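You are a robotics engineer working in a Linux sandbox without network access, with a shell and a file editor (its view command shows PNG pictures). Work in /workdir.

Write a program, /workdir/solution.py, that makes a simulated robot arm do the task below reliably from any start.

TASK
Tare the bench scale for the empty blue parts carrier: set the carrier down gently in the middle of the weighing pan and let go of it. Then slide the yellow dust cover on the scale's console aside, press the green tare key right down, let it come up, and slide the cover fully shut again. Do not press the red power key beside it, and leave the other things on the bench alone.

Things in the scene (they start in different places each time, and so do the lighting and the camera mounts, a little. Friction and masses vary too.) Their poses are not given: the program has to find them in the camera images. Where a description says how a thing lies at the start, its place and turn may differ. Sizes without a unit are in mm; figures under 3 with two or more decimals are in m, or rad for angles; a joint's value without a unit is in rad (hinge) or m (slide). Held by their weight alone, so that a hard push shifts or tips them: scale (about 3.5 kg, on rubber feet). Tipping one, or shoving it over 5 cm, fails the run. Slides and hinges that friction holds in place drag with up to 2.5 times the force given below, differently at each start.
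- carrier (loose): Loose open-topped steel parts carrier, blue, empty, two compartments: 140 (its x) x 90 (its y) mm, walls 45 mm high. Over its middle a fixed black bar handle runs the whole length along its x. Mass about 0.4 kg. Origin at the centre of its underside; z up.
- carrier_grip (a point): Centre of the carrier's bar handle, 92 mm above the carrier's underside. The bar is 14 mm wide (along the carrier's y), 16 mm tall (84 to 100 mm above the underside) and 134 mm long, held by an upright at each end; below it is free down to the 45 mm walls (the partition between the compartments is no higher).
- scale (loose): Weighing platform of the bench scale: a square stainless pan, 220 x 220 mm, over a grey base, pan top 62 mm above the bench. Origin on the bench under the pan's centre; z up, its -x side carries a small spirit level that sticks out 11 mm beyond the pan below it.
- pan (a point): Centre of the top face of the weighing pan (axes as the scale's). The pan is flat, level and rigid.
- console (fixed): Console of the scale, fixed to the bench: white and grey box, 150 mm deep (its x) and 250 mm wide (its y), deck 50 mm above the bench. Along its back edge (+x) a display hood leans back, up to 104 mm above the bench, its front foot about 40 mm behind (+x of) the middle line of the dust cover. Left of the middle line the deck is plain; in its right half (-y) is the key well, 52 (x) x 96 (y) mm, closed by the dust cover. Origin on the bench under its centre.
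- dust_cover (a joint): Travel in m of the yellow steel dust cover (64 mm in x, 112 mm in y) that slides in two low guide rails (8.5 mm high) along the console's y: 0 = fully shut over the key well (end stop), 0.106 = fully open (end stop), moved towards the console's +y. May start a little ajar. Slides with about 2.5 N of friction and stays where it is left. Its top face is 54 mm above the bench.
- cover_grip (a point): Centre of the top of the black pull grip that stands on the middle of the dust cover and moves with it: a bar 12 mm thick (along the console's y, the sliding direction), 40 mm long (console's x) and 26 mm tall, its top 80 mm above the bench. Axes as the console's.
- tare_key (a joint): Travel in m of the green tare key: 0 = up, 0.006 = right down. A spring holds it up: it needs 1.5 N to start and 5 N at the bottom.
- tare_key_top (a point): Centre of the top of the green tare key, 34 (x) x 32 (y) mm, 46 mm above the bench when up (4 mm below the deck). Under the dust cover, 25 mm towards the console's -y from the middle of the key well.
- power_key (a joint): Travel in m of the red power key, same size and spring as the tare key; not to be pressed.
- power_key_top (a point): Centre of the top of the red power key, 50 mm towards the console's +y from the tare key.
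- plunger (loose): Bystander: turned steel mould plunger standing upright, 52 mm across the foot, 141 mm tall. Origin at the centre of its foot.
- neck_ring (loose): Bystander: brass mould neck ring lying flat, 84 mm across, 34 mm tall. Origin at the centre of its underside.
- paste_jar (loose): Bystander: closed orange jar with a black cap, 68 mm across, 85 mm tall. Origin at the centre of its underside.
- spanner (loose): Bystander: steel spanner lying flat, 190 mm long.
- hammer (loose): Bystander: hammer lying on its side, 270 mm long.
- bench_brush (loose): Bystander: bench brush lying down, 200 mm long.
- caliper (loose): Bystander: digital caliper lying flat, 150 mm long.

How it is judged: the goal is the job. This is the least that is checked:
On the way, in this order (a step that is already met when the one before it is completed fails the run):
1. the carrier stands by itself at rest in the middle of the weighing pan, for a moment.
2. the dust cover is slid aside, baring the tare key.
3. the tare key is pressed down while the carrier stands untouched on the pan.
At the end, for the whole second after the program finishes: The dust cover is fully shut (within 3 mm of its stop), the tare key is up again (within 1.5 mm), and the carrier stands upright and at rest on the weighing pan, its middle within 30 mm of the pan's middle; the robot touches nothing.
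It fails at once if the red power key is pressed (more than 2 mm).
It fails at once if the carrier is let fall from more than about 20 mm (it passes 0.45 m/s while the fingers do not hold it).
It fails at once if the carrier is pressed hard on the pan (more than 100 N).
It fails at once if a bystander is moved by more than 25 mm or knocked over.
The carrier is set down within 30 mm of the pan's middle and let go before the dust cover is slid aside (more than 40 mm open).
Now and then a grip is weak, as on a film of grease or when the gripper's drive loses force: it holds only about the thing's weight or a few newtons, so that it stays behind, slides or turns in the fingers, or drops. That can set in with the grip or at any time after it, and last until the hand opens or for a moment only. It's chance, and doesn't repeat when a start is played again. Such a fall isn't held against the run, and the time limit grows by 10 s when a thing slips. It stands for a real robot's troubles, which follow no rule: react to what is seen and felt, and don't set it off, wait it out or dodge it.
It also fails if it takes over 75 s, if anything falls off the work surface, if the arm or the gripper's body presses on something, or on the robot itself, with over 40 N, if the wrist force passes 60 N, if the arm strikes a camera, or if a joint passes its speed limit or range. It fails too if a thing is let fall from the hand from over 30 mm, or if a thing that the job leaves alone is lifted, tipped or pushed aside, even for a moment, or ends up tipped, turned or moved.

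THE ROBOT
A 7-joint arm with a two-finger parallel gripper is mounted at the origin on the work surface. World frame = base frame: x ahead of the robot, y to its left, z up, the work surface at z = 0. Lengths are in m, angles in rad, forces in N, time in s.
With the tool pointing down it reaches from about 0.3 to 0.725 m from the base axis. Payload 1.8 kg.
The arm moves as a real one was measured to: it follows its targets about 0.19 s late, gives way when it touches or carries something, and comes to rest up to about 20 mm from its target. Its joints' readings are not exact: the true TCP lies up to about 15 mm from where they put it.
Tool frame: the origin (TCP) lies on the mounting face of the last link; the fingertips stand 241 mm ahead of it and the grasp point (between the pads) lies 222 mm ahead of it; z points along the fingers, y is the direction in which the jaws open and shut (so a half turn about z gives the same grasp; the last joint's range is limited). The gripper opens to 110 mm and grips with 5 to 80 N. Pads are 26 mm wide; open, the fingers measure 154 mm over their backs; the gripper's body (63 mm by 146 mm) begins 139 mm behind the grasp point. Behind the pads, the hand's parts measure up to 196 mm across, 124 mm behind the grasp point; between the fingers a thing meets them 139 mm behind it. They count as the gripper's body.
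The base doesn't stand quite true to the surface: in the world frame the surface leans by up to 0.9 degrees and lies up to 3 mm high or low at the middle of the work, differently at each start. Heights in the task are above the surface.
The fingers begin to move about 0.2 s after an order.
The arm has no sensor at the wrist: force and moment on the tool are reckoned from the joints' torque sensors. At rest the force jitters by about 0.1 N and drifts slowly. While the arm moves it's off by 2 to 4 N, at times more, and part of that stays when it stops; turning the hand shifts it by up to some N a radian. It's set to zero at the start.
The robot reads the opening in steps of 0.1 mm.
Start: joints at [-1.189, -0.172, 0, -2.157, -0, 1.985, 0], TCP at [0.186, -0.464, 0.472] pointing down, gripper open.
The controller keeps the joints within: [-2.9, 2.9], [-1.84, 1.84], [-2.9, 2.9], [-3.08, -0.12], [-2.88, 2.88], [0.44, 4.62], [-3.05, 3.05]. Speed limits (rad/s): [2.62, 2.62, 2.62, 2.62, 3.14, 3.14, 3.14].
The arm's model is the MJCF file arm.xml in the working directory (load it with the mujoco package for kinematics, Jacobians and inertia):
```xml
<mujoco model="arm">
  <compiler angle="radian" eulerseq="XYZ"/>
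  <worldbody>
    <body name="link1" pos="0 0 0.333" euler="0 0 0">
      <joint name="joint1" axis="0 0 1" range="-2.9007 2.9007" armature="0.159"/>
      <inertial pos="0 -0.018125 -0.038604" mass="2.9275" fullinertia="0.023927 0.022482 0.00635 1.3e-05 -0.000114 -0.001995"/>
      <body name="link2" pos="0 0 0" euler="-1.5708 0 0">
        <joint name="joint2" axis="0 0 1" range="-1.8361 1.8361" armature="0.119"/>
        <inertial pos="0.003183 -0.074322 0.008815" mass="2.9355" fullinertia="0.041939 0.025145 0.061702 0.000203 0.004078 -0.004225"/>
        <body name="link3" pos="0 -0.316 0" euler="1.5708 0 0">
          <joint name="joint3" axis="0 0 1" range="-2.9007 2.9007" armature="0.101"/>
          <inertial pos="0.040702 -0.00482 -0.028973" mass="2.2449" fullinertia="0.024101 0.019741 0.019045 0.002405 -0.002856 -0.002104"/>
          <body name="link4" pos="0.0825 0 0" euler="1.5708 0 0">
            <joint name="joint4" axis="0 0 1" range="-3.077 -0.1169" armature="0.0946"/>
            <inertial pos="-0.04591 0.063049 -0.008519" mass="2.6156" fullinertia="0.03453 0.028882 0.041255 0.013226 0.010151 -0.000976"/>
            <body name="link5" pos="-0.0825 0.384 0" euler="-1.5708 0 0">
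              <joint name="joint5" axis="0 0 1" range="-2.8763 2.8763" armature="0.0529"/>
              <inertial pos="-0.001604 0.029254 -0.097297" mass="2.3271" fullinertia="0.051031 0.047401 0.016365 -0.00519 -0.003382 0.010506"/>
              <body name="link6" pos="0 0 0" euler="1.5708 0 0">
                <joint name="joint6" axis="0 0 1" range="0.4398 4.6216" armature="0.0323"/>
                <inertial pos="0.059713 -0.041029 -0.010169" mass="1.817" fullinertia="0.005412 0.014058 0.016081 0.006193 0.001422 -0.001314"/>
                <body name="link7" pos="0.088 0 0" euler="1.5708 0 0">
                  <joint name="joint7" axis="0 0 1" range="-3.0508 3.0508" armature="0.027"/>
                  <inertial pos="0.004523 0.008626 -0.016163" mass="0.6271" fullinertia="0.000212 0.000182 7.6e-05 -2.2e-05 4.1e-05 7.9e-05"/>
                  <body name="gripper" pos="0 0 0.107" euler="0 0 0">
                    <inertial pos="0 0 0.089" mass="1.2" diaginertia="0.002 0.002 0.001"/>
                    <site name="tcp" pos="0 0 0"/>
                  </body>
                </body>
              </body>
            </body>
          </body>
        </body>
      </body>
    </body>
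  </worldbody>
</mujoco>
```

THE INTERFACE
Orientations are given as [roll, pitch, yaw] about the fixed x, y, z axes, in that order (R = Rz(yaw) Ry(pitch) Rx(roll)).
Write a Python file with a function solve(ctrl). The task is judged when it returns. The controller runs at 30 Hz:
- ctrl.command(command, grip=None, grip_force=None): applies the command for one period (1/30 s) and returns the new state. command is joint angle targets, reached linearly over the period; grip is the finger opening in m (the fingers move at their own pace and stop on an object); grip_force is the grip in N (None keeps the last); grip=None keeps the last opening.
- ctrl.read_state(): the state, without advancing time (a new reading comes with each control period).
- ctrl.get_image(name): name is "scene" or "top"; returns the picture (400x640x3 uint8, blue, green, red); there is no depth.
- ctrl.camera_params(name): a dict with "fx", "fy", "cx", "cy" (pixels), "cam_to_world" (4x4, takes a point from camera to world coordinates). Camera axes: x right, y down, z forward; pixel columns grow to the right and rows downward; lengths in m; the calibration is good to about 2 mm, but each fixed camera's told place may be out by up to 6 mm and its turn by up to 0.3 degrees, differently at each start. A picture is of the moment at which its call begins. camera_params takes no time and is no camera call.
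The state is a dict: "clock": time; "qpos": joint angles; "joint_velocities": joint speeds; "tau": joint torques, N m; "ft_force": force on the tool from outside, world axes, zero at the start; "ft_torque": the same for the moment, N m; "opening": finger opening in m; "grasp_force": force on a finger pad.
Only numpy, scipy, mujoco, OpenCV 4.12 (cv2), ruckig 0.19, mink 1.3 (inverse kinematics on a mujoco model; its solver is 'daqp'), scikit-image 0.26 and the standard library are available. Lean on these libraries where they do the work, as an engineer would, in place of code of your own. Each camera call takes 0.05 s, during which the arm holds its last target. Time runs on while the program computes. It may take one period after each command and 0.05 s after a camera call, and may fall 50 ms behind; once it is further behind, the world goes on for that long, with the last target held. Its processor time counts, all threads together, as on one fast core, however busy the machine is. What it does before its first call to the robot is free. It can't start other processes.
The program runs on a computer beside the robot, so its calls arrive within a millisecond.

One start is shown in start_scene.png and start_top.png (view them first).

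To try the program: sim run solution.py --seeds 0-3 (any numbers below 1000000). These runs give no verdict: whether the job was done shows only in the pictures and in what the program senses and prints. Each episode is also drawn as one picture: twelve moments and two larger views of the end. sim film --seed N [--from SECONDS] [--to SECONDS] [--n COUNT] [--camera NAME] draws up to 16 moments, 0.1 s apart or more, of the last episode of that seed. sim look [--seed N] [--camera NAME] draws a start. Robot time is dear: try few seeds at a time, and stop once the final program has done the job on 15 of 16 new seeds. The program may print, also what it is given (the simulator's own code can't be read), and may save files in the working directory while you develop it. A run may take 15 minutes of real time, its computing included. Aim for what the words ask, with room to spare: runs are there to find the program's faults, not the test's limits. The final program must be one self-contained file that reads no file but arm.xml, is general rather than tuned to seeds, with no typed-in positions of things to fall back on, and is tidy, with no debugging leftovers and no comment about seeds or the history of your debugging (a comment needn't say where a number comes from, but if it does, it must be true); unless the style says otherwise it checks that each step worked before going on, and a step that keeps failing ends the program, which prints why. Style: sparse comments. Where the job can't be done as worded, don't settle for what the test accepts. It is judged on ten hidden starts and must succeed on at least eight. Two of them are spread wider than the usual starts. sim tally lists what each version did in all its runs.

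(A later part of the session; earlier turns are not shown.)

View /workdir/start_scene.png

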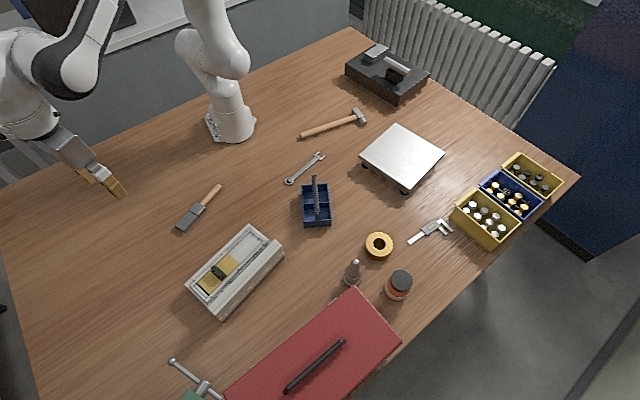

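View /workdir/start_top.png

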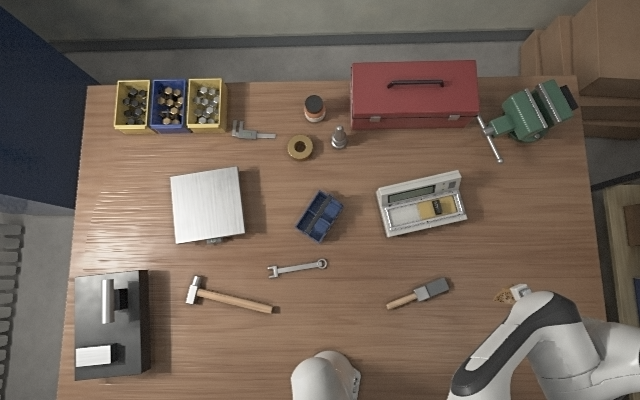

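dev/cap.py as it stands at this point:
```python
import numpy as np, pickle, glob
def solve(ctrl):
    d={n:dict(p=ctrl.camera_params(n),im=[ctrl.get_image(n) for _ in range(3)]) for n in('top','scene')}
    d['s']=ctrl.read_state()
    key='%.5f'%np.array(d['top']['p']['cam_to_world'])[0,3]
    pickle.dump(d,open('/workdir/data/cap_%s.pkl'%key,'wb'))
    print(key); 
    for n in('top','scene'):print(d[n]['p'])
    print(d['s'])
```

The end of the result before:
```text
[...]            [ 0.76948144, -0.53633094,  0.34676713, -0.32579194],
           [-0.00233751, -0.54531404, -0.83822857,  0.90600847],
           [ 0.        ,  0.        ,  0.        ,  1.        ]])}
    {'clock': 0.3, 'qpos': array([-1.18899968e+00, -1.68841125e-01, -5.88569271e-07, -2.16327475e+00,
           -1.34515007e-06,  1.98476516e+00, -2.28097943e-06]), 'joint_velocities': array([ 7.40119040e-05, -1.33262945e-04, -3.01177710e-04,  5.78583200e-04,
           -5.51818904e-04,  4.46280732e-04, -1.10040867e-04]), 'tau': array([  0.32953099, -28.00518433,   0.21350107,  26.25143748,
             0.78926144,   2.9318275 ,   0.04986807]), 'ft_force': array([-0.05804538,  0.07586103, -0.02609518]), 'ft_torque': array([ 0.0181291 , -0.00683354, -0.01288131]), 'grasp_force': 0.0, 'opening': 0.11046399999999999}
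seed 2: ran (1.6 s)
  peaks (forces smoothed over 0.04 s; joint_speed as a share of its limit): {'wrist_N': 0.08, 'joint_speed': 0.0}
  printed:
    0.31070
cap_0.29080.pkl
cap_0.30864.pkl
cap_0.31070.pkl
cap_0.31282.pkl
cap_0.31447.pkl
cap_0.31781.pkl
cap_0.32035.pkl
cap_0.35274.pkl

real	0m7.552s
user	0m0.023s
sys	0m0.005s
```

```bash
cd /workdir; sim run dev/cap.py --seeds 8-23 >> dev/cap.log; cat > dev/ren.py <<'E'
import re,os
t=open('dev/cap.log').read()
for s,k in re.findall(r'seed (\d+): .*?printed:\s+(\S+)',t,re.S):
    if os.path.exists(f'data/cap_{k}.pkl'): os.rename(f'data/cap_{k}.pkl',f'data/s{s}.pkl')
E
python dev/ren.py; cat > dev/m.py <<'E'
import pickle,cv2,numpy as np
def ortho(im,p,z,x0=.2,x1=.85,y0=-.55,y1=.55,r=.002):
    X,Y=np.meshgrid(np.arange(x1,x0,-r),np.arange(y1,y0,-r),indexing='ij')
    T=p['cam_to_world'];P=(np.stack([X,Y,X*0+z],-1)-T[:3,3])@T[:3,:3]
    return cv2.remap(im,(P[...,0]/P[...,2]*p['fx']+p['cx']).astype('f4'),(P[...,1]/P[...,2]*p['fy']+p['cy']).astype('f4'),cv2.INTER_CUBIC)
if __name__=='__main__':
  for n in('top','scene'):
    o=[]
    for s in range(24):
        d=pickle.load(open(f'data/s{s}.pkl','rb'))[n]
        a=ortho(d['im'][0],d['p'],.055,r=.0025);cv2.putText(a,str(s),(5,20),0,.7,(0,255,0),2);o.append(a)
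    cv2.imwrite(f'pics/m_{n}.png',np.vstack([np.hstack(o[i:i+4]) for i in range(0,24,4)]))
E
python dev/m.py; tail -5 dev/cap.log
```

View /workdir/pics/m_top.png

View /workdir/pics/m_scene.png

```text
    {'clock': 0.3, 'qpos': array([-1.18900100e+00, -1.68889654e-01, -2.21560028e-06, -2.16331360e+00,
           -1.64631913e-06,  1.98475857e+00, -9.93041529e-07]), 'joint_velocities': array([-1.71747232e-04, -6.33987804e-04, -1.97563325e-05,  4.47697379e-04,
            4.21985118e-04,  5.50413036e-04,  3.98506315e-04]), 'tau': array([ -0.03200121, -28.43073396,  -0.21523258,  26.2364125 ,
             0.77134352,   2.90185038,   0.04773035]), 'ft_force': array([-0.01195055, -0.01459183, -0.14854324]), 'ft_torque': array([-0.00978491,  0.0295445 , -0.00535355]), 'grasp_force': 0.0, 'opening': 0.11046399999999999}
16 run
```

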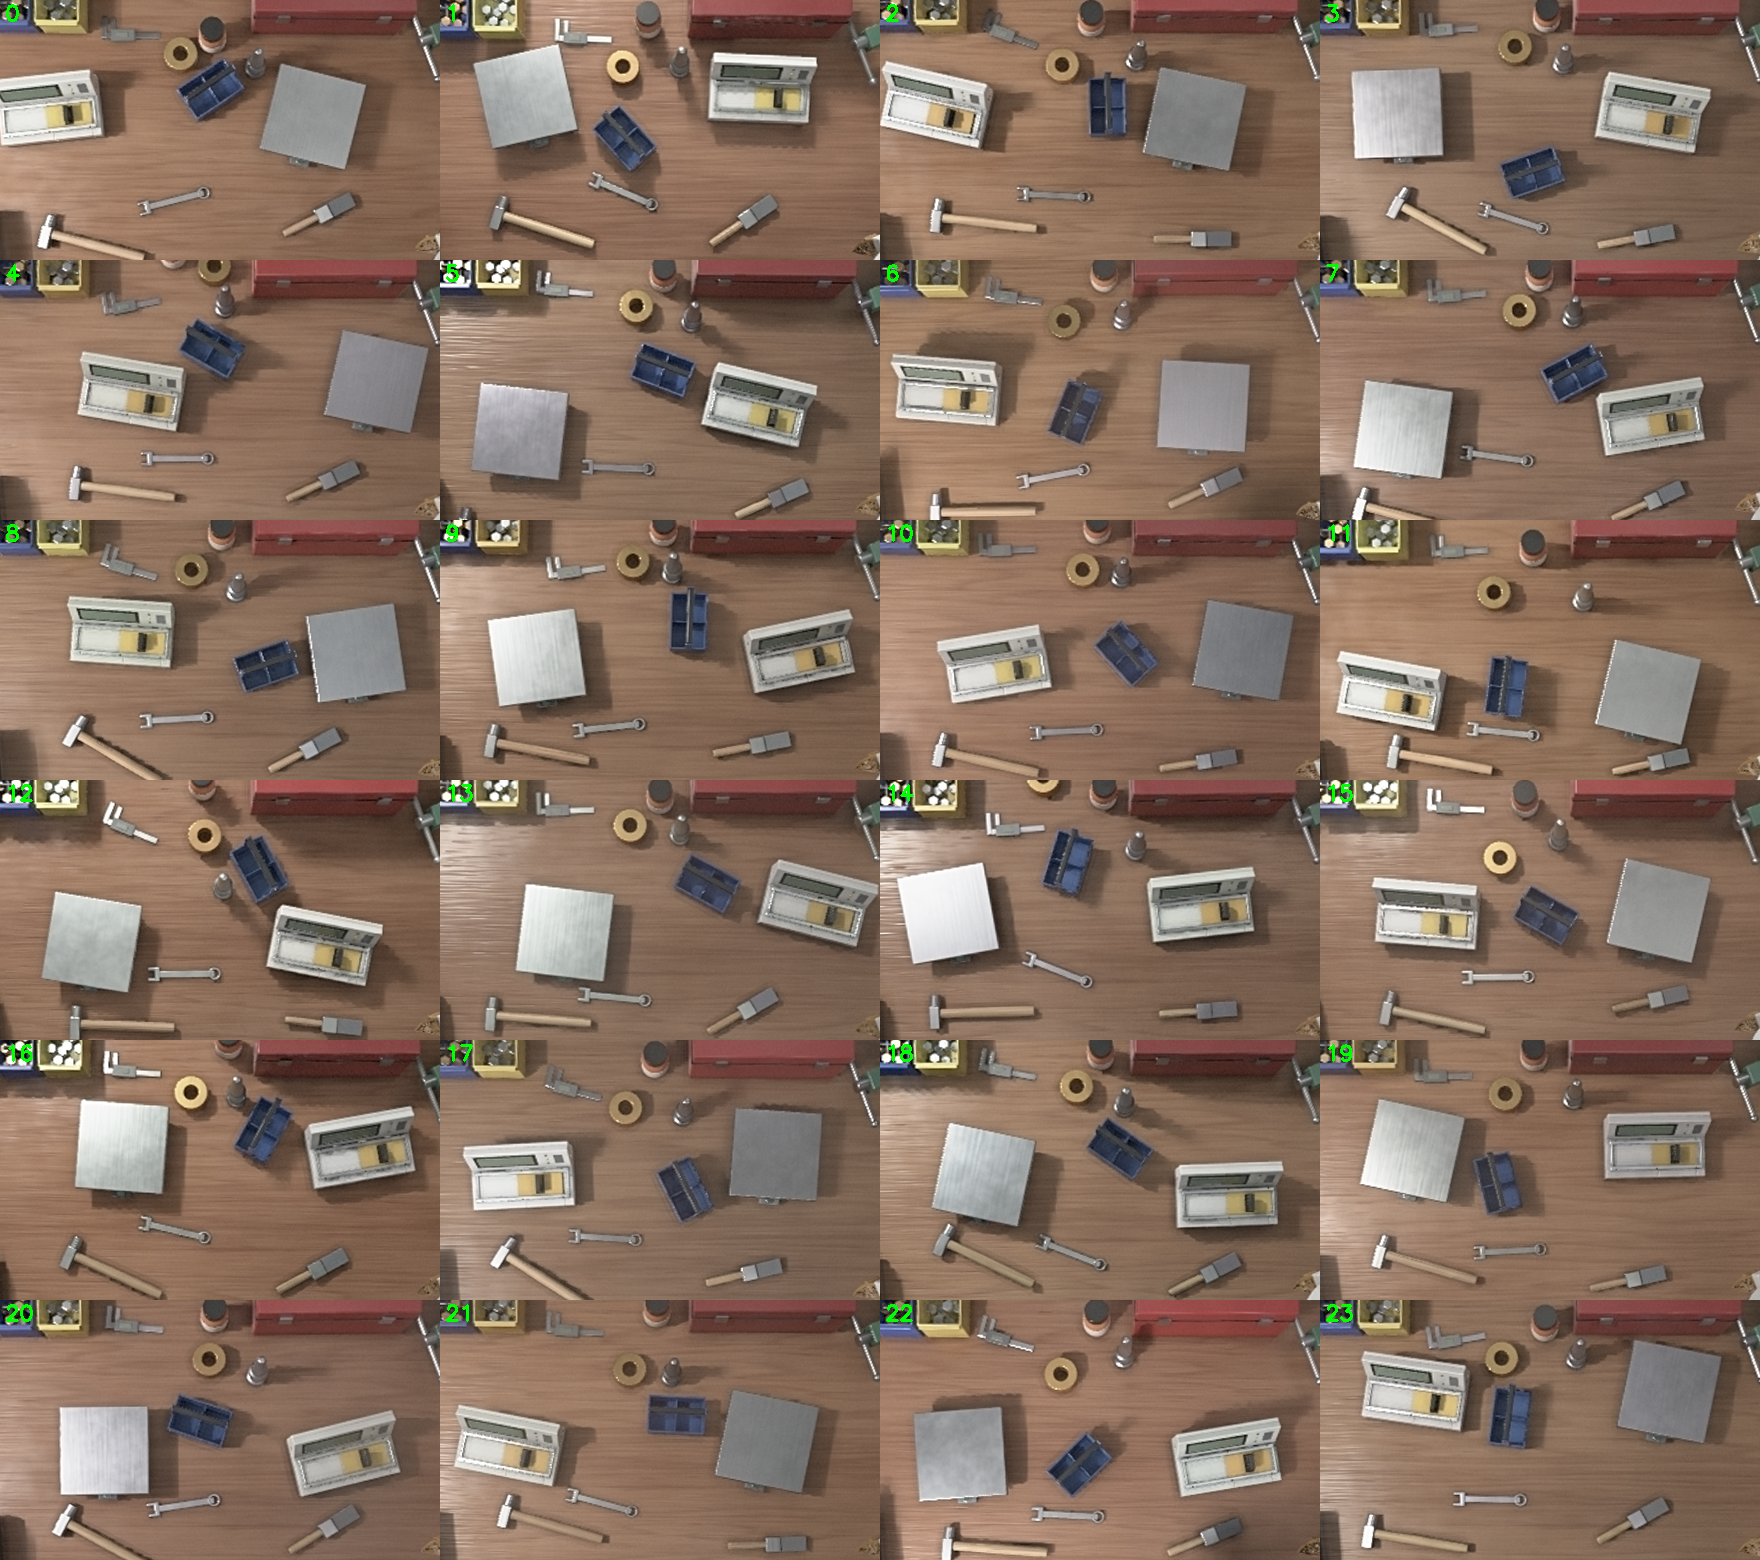

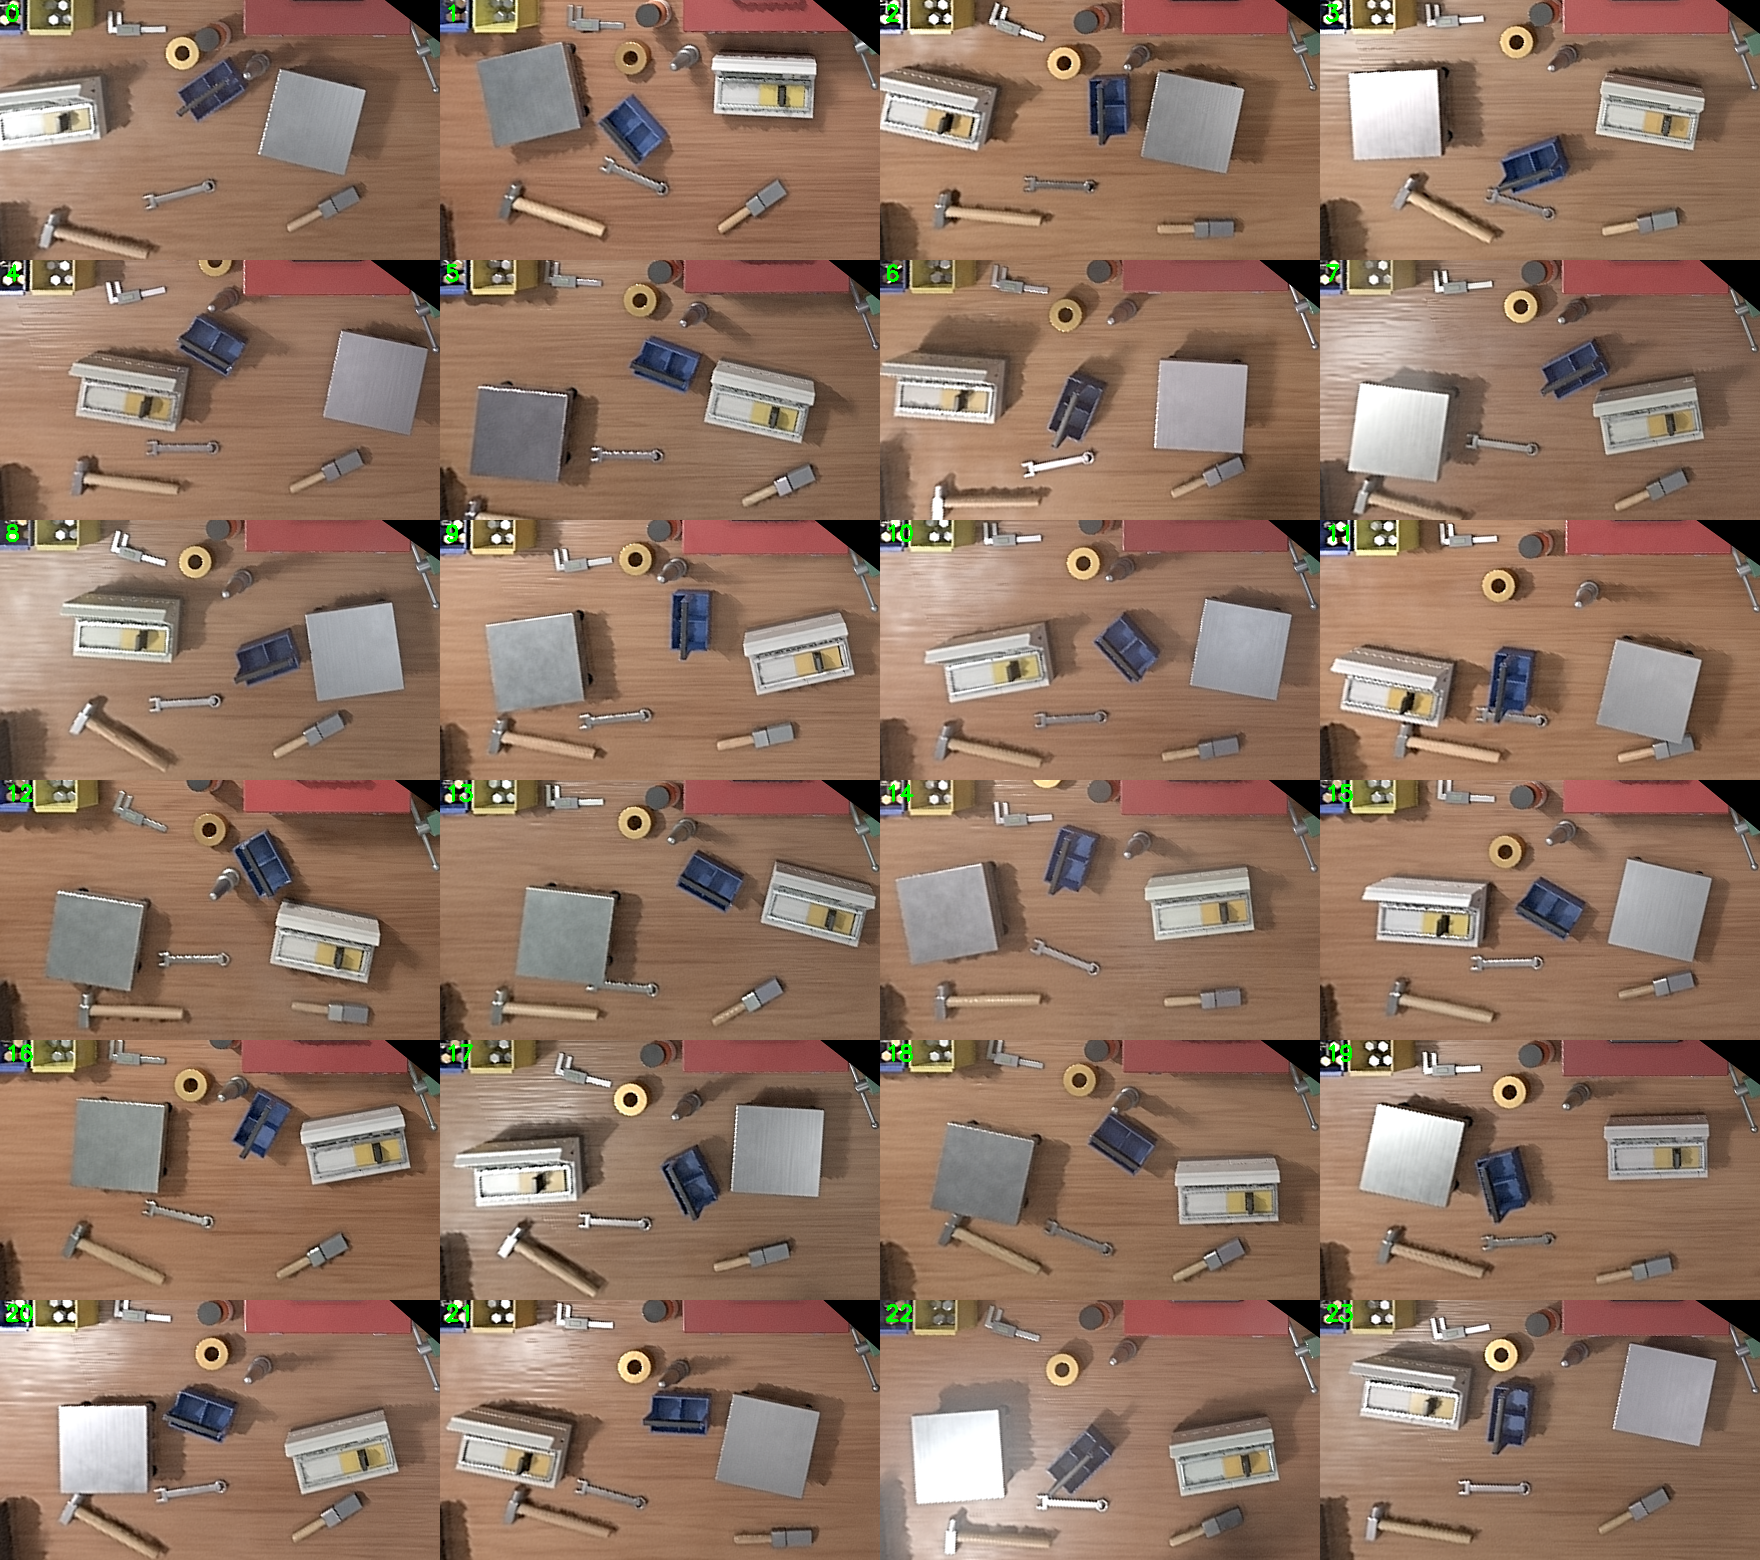

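```bash
cd /workdir; cat > dev/z.py <<'E'
import sys;sys.path.insert(0,'dev')
from m import *
rows=[]
for s,(x,y),(cx,cy) in[(1,(.62,-.255),(.5,.09)),(17,(.51,.35),(.48,-.06)),(18,(.46,-.32),(.58,-.05))]:
    d=pickle.load(open(f'data/s{s}.pkl','rb'));r=[]
    for n in('top','scene'):
        im=np.mean(d[n]['im'],0).astype('u1')
        r.append(ortho(im,d[n]['p'],.054,x-.12,x+.12,y-.16,y+.16,.0006)[:400,:533])
    for n in('top','scene'):
        im=d[n]['im'][0]
        r.append(ortho(im,d[n]['p'],.045,cx-.12,cx+.12,cy-.12,cy+.12,.0006)[:400,:400])
    rows.append(np.hstack(r))
cv2.imwrite('pics/z.png',np.vstack(rows))
d=pickle.load(open(f'data/s1.pkl','rb'))
cv2.imwrite('pics/z2.png',np.hstack([cv2.resize(d['scene']['im'][0][90:220,0:140],None,fx=6,fy=6,interpolation=cv2.INTER_CUBIC),cv2.resize(d['top']['im'][0][240:370,460:600],None,fx=6,fy=6,interpolation=cv2.INTER_CUBIC)]))
print(np.std(np.array(d['top']['im'],float),0).mean())
E
python dev/z.py
```

View /workdir/pics/z.png

View /workdir/pics/z2.png

```text
1.1316718884092587
```

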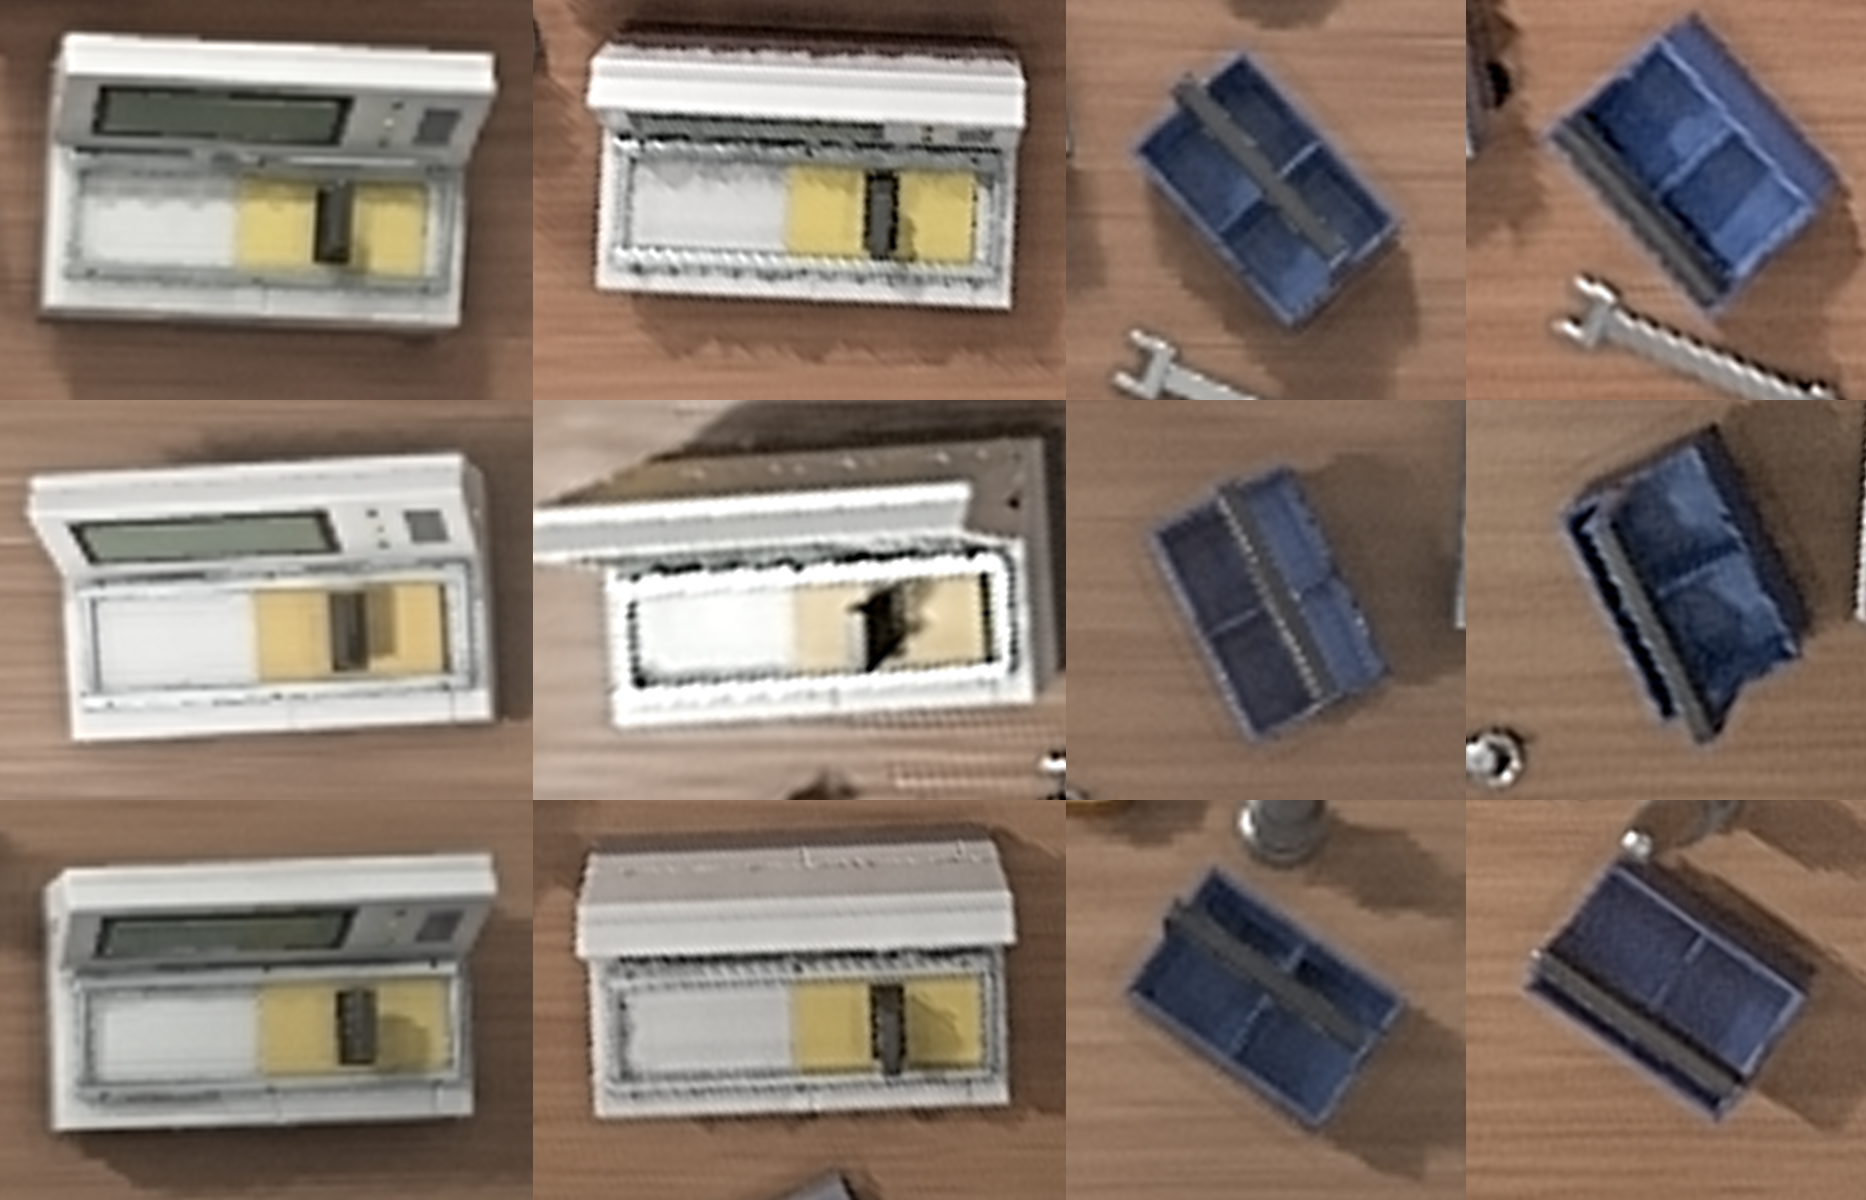

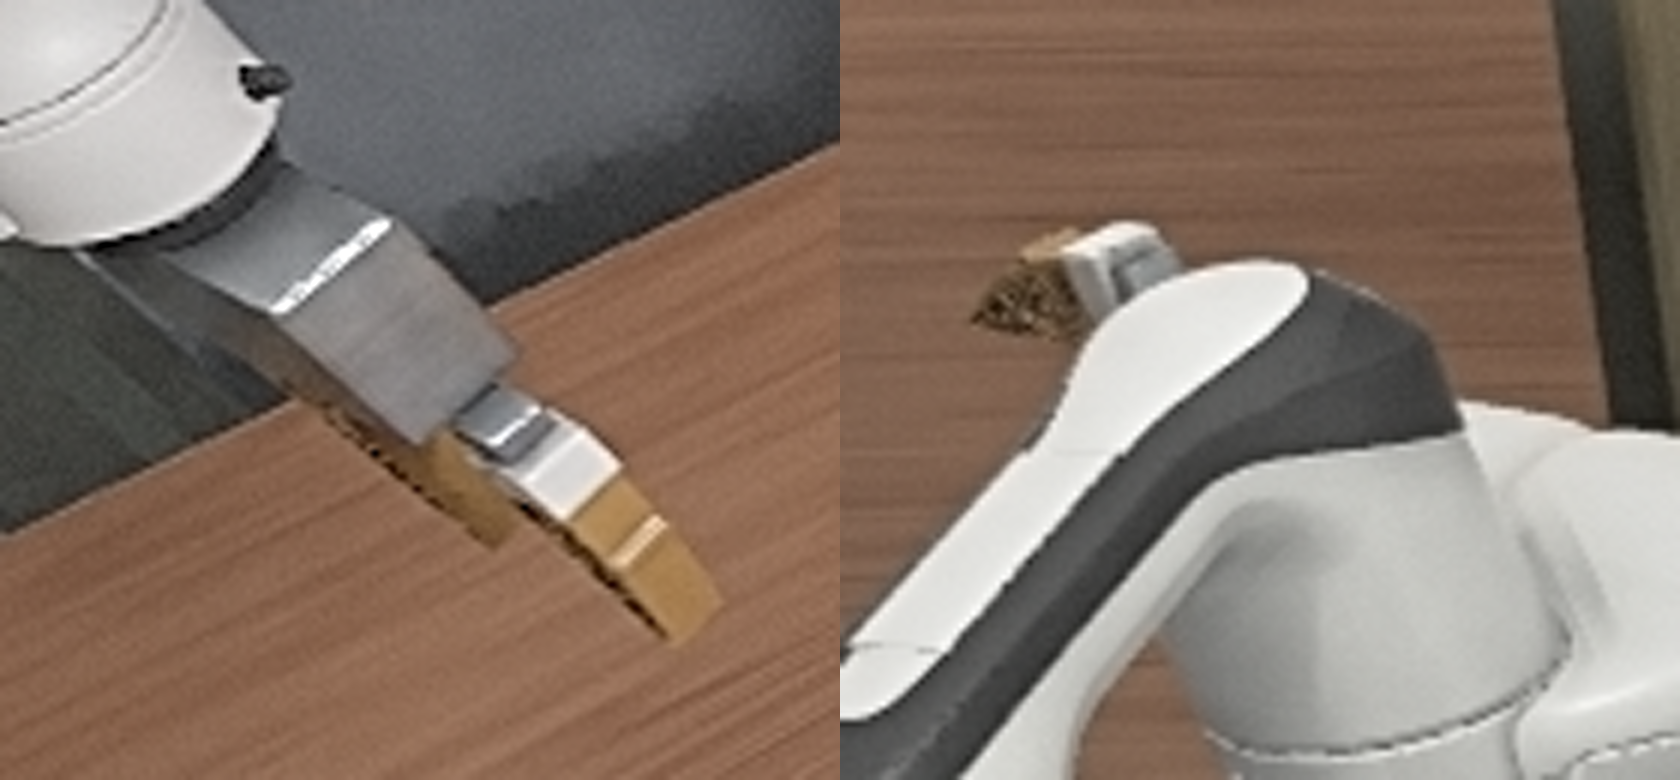

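```bash
cd /workdir; cat > dev/vis.py <<'E'
import itertools
import cv2
import numpy as np
from scipy.ndimage import map_coordinates
from scipy.optimize import minimize
from scipy.spatial.transform import Rotation

cv2.setNumThreads(1)

def box(x, y, z):
    return np.array(list(itertools.product(x, y, z)), float)

def rot_z(a):
    c, s = np.cos(a), np.sin(a)
    return np.array([[c, -s, 0], [s, c, 0], [0, 0, 1]])

CARRIER = box((-.07, .07), (-.045, .045), (0, .045))
PAN = box((-.11, .11), (-.11, .11), (.056, .062))
CONSOLE = np.vstack([box((-.075, .075), (-.125, .125), (.005, .05)), box((.045, .07), (-.125, .125), (.104,))])
COVER = box((-.028, .028), (-.056, .056), (.054,))

class View:
    def __init__(self, image, params):
        self.image=image
        self.focal = np.array([params["fx"], params["fy"]])
        self.centre = np.array([params["cx"], params["cy"]])
        pose = np.asarray(params["cam_to_world"])
        self.axes, self.origin = pose[:3, :3], pose[:3, 3]
        b, g, r = cv2.split(cv2.GaussianBlur(image.astype(np.float32), (0, 0), .6))
        total = b + g + r + 15
        self.blue = np.clip((b - r) / total / .08, -1, 1)
        self.grey = np.clip(1.25 - np.abs(r - b) / total / .1 - np.abs(r-g)/total/.2, 0, 1)
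        self.yellow = np.clip((g - b - .7*np.maximum(r - g, 0)) / total / .1, 0, 1)
        self.green = np.clip((g - np.maximum(r, b)) / total / .1, 0, 1)

    def project(self, points):
        p = (points - self.origin) @ self.axes
        return p[..., :2] / p[..., 2:] * self.focal + self.centre

    def sample(self, feature, pixels):
        return map_coordinates(feature, [pixels[..., 1], pixels[..., 0]], order=1, mode="nearest")

    def outline_contrast(self, feature, points):
        hull = cv2.convexHull(self.project(points).astype(np.float32))[:, 0].astype(float)
        edges = np.roll(hull, -1, 0) - hull
        lengths = np.linalg.norm(edges, axis=1) + 1e-9
        outward = (edges[:, ::-1] * (1, -1) / lengths[:, None])[:, None]
        on_edge = hull[:, None] + edges[:, None] * np.linspace(.03, .97, 24)[:, None]
        v = self.sample(feature, np.array([on_edge + k * outward for k in (-1.6, -.7, .7, 1.6)]))
        return np.average((v[0] + v[1] - v[2] - v[3]).mean(1), weights=lengths) / 2

CELL = .005
GRID = np.stack(np.meshgrid(np.arange(0, .95, CELL), np.arange(-.85, .85, CELL), indexing="ij"), -1)

def search(view, height, parts, yaws, rim=.02):
    """parts: (feature, centre, half size)."""
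    pixels = view.project(np.dstack([GRID, np.full(GRID.shape[:2], height)]))
    maps = [view.sample(f, pixels) for f, _, _ in parts]
    radius = np.linalg.norm(GRID, axis=-1)
    in_reach = (radius > .25) & (radius < .8) & (GRID[..., 0] > .15)
    span = np.arange(-36, 37) * CELL
    cells = np.stack(np.meshgrid(span, span, indexing="ij"), -1)
    best = (-np.inf, None)
    for yaw in yaws:
        score = 0
        for plan, (_, centre, half) in zip(maps, parts):
            outside = (np.abs(cells @ rot_z(yaw)[:2, :2] - centre) - half).max(-1)
            inner, ring = outside < 0, (outside > 0) & (outside < rim)
            score = score + cv2.filter2D(plan, -1, inner / inner.sum() - ring / ring.sum())
        score = np.where(in_reach, score, -np.inf)
        i = np.unravel_index(score.argmax(), score.shape)
        if score[i] > best[0]:
            best = (score[i], np.array([*GRID[i], 0, yaw]))
    return best

def place(shape, pose):
    return shape @ rot_z(pose[3]).T + pose[:3]

def refine(score, start, steps):
    free = np.flatnonzero(steps)
    basis = np.diag(steps)[free]
    simplex = np.vstack([np.zeros(len(free)), np.eye(len(free))])
    r = minimize(lambda u: -score(start + u @ basis), simplex[0], method="Nelder-Mead",
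                 options=dict(initial_simplex=simplex, xatol=.03, fatol=1e-3, maxfev=250))
    return start + r.x @ basis, -r.fun

FLAT=(.005,.005,0,.05)
def fit(view, feature, shape, pose, steps=FLAT):
    return refine(lambda p: view.outline_contrast(getattr(view,feature), place(shape, p)), pose, steps)
E
cat > dev/tv.py <<'E'
import sys,pickle,time;sys.path.insert(0,'dev')
from vis import *
np.set_printoptions(precision=3,suppress=True,linewidth=200)
def crop(v,shapes,c,R=55,k=4):
    u=v.project(c).round().astype(int)
    im=cv2.copyMakeBorder(v.image,R,R,R,R,0)[u[1]:u[1]+2*R,u[0]:u[0]+2*R]
    k=300/(2*R)
    im=cv2.resize(im,(300,300),interpolation=cv2.INTER_CUBIC)
    for s in shapes:
        h=cv2.convexHull(((v.project(s)-u+R+.5)*k-.5).astype('f4'))
        cv2.polylines(im,[(h*16).astype('i4')],True,(0,0,255),1,cv2.LINE_AA,4)
    return im
if __name__=='__main__':
  rows=[]
  for s in range(24):
    d=pickle.load(open(f'data/s{s}.pkl','rb'));t=time.process_time()
    T,S=[View(d[n]['im'][0],d[n]['p']) for n in('top','scene')]
    a,car=search(T,.04,[(T.blue,(0,0),(.072,.047))],np.radians(np.arange(0,180,10)))
    b,pan=search(T,.06,[(T.grey,(0,0),(.11,.11))],np.radians(np.arange(-45,45,6)))
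    c,con=search(T,.054,[(T.grey,(0,0),(.08,.128)),(T.yellow,(-.02,-.05),(.028,.056))],np.radians(np.arange(-180,180,6)))
    car,a2=fit(T,'blue',CARRIER,car);pan,b2=fit(T,'grey',PAN,pan);con,c2=fit(T,'grey',CONSOLE,con)
    cov=con.copy();cov[:3]=place(np.array([-.02,-.05,0]),con);cov,e=fit(T,'yellow',COVER,cov,(.005,.005,0,0))
    t=time.process_time()-t
    car2,_=fit(S,'blue',CARRIER,car);pan2,_=fit(S,'grey',PAN,pan);con2,_=fit(S,'grey',CONSOLE,con);cov2,e2=fit(S,'yellow',COVER,cov,(.005,.005,0,0))
    print(s,'%.2f'%t,np.array([a,b,c,a2,b2,c2,e,e2]).round(2),(cov-con)[:2]@rot_z(con[3])[:2,:2]*1e3//1,*[((x-y)[[0,1,3]]*1e3).round() for x,y in((car2,car),(pan2,pan),(con2,con),(cov2,cov))])
    rows.append(np.hstack([crop(T,[place(CARRIER,car)],car[:3],35),crop(S,[place(CARRIER,car2)],car[:3],40),crop(T,[place(PAN,pan)],pan[:3]),crop(S,[place(PAN,pan2)],pan[:3]),crop(T,[place(CONSOLE,con),place(COVER,cov)],con[:3]),crop(S,[place(CONSOLE,con2),place(COVER,cov2)],con[:3])]))
  cv2.imwrite('pics/tv.png',np.vstack([rows[i] for i in(0,7,14,17,22)]))
E
python dev/tv.py
```

View /workdir/pics/tv.png

```text
0 0.61 [1.61 0.9  1.28 1.28 0.75 0.54 0.38 0.21] [-23. -56.] [-18.   7. -31.] [-10.  -0.  -0.] [-21.   2.  13.] [-17.   6.   0.]
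1 0.61 [1.67 0.84 1.25 1.24 0.74 0.62 0.36 0.46] [-23. -45.] [  4. -10.   4.] [  7. -10.   3.] [ 5. -8. -1.] [  6. -11.   0.]
2 0.63 [1.7  0.87 1.04 1.17 0.73 0.63 0.24 0.27] [-23. -51.] [-18.   8.  -6.] [-8.  4.  2.] [-13.  12.   9.] [-14.   5.   0.]
3 0.60 [1.69 0.88 1.03 1.13 0.71 0.68 0.21 0.27] [-22. -48.] [-3.  7. 13.] [-1.  4. 15.] [-1.  3.  7.] [-1.  4.  0.]
4 0.62 [1.65 0.87 1.15 1.28 0.68 0.62 0.27 0.32] [-23. -52.] [-7.  8. -2.] [-0.  1.  8.] [-7. 11. -5.] [-7.  6.  0.]
5 0.61 [1.65 0.86 1.29 1.24 0.69 0.73 0.36 0.45] [-22. -47.] [-2.  2. 16.] [-3. -0.  5.] [-1. -4. 10.] [ 1. -4.  0.]
6 0.59 [1.23 0.9  1.12 0.85 0.7  0.53 0.27 0.23] [-24. -54.] [ -6.  10. -22.] [ 2.  5. -5.] [-1. 11. -5.] [-1.  3.  0.]
7 0.58 [1.62 0.85 1.13 1.19 0.7  0.67 0.26 0.3 ] [-21. -49.] [-9. 10. -9.] [-4. 10.  2.] [-3.  3.  1.] [-5.  4.  0.]
8 0.58 [1.64 0.87 1.2  1.19 0.73 0.66 0.29 0.36] [-24. -55.] [ 0.  5. 25.] [8. 0. 5.] [  4.   6. -19.] [ 5. -1.  0.]
9 0.58 [1.66 0.88 1.11 1.19 0.74 0.61 0.26 0.34] [-21. -44.] [-16.   6. -16.] [-10.   3.   3.] [-14.   3.   5.] [-12.   0.   0.]
10 0.59 [1.59 0.91 1.27 1.1  0.69 0.66 0.33 0.37] [-22. -53.] [-3. 10. -5.] [5. 4. 0.] [-2.  2. 10.] [-2.  6.  0.]
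11 0.59 [1.69 0.87 1.17 1.25 0.74 0.57 0.29 0.34] [-21. -53.] [-3.  0.  2.] [ 2. -3. -0.] [ 6.  0. -7.] [ 2. -6.  0.]
12 0.60 [1.63 0.92 1.19 1.19 0.78 0.71 0.32 0.42] [-22. -46.] [ -3.   0. -17.] [ 8. -9.  6.] [ 1. -3. -3.] [ 1. -4.  0.]
13 0.61 [1.59 0.79 1.03 1.03 0.59 0.62 0.26 0.39] [-22. -44.] [-15.   4.  16.] [-5. -3.  2.] [-9.  1.  3.] [-9. -1.  0.]
14 0.62 [1.64 0.78 1.11 1.21 0.65 0.7  0.25 0.28] [-21. -55.] [ -9.   7. -14.] [ 1.  2. -3.] [-5. -1.  3.] [-4. -0.  0.]
15 0.61 [1.38 0.89 1.18 0.88 0.69 0.62 0.31 0.47] [-22. -50.] [-2. -0.  4.] [ 2. -3. -4.] [-5.  6. 14.] [ 0. -4.  0.]
16 0.61 [1.7  0.88 1.17 1.25 0.77 0.69 0.3  0.4 ] [-23. -49.] [-4. 14.  0.] [ 6. 10. -6.] [-1. 14. -7.] [ 2. 12.  0.]
17 0.64 [1.51 0.88 1.09 1.01 0.67 0.62 0.27 0.22] [-24. -49.] [ 4. -3.  3.] [11. -7.  3.] [-4.  4. 24.] [ 5. -8.  0.]
18 0.64 [1.62 0.85 1.31 1.16 0.72 0.67 0.34 0.41] [-21. -53.] [ 1.  0. -8.] [3. 1. 0.] [2. 2. 4.] [ 1. -1.  0.]
19 0.62 [1.44 0.86 1.24 0.97 0.67 0.5  0.3  0.31] [-23. -45.] [-16.  -0. -14.] [-10.   1.   5.] [-11.  -0.  -4.] [-11.  -6.   0.]
20 0.62 [1.63 0.88 1.06 1.17 0.75 0.52 0.23 0.36] [-22. -47.] [-2.  7. -0.] [5. 0. 3.] [-2.  4.  1.] [-3.  3.  0.]
21 0.63 [1.55 0.88 0.97 1.05 0.7  0.47 0.19 0.26] [-22. -55.] [-15.   3.  -7.] [-9. -3. -1.] [-10.   3. -10.] [-12.  -2.   0.]
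22 0.61 [1.64 0.89 1.07 1.26 0.74 0.59 0.22 0.29] [-22. -50.] [-11.  10.   8.] [ -5.   5. -12.] [-6.  7.  3.] [-5.  5.  0.]
23 0.61 [1.7  0.86 1.23 1.22 0.74 0.62 0.34 0.21] [-24. -57.] [-11.  15.  21.] [-5. 10.  1.] [ -7.  14. -15.] [-6. 10.  0.]
```

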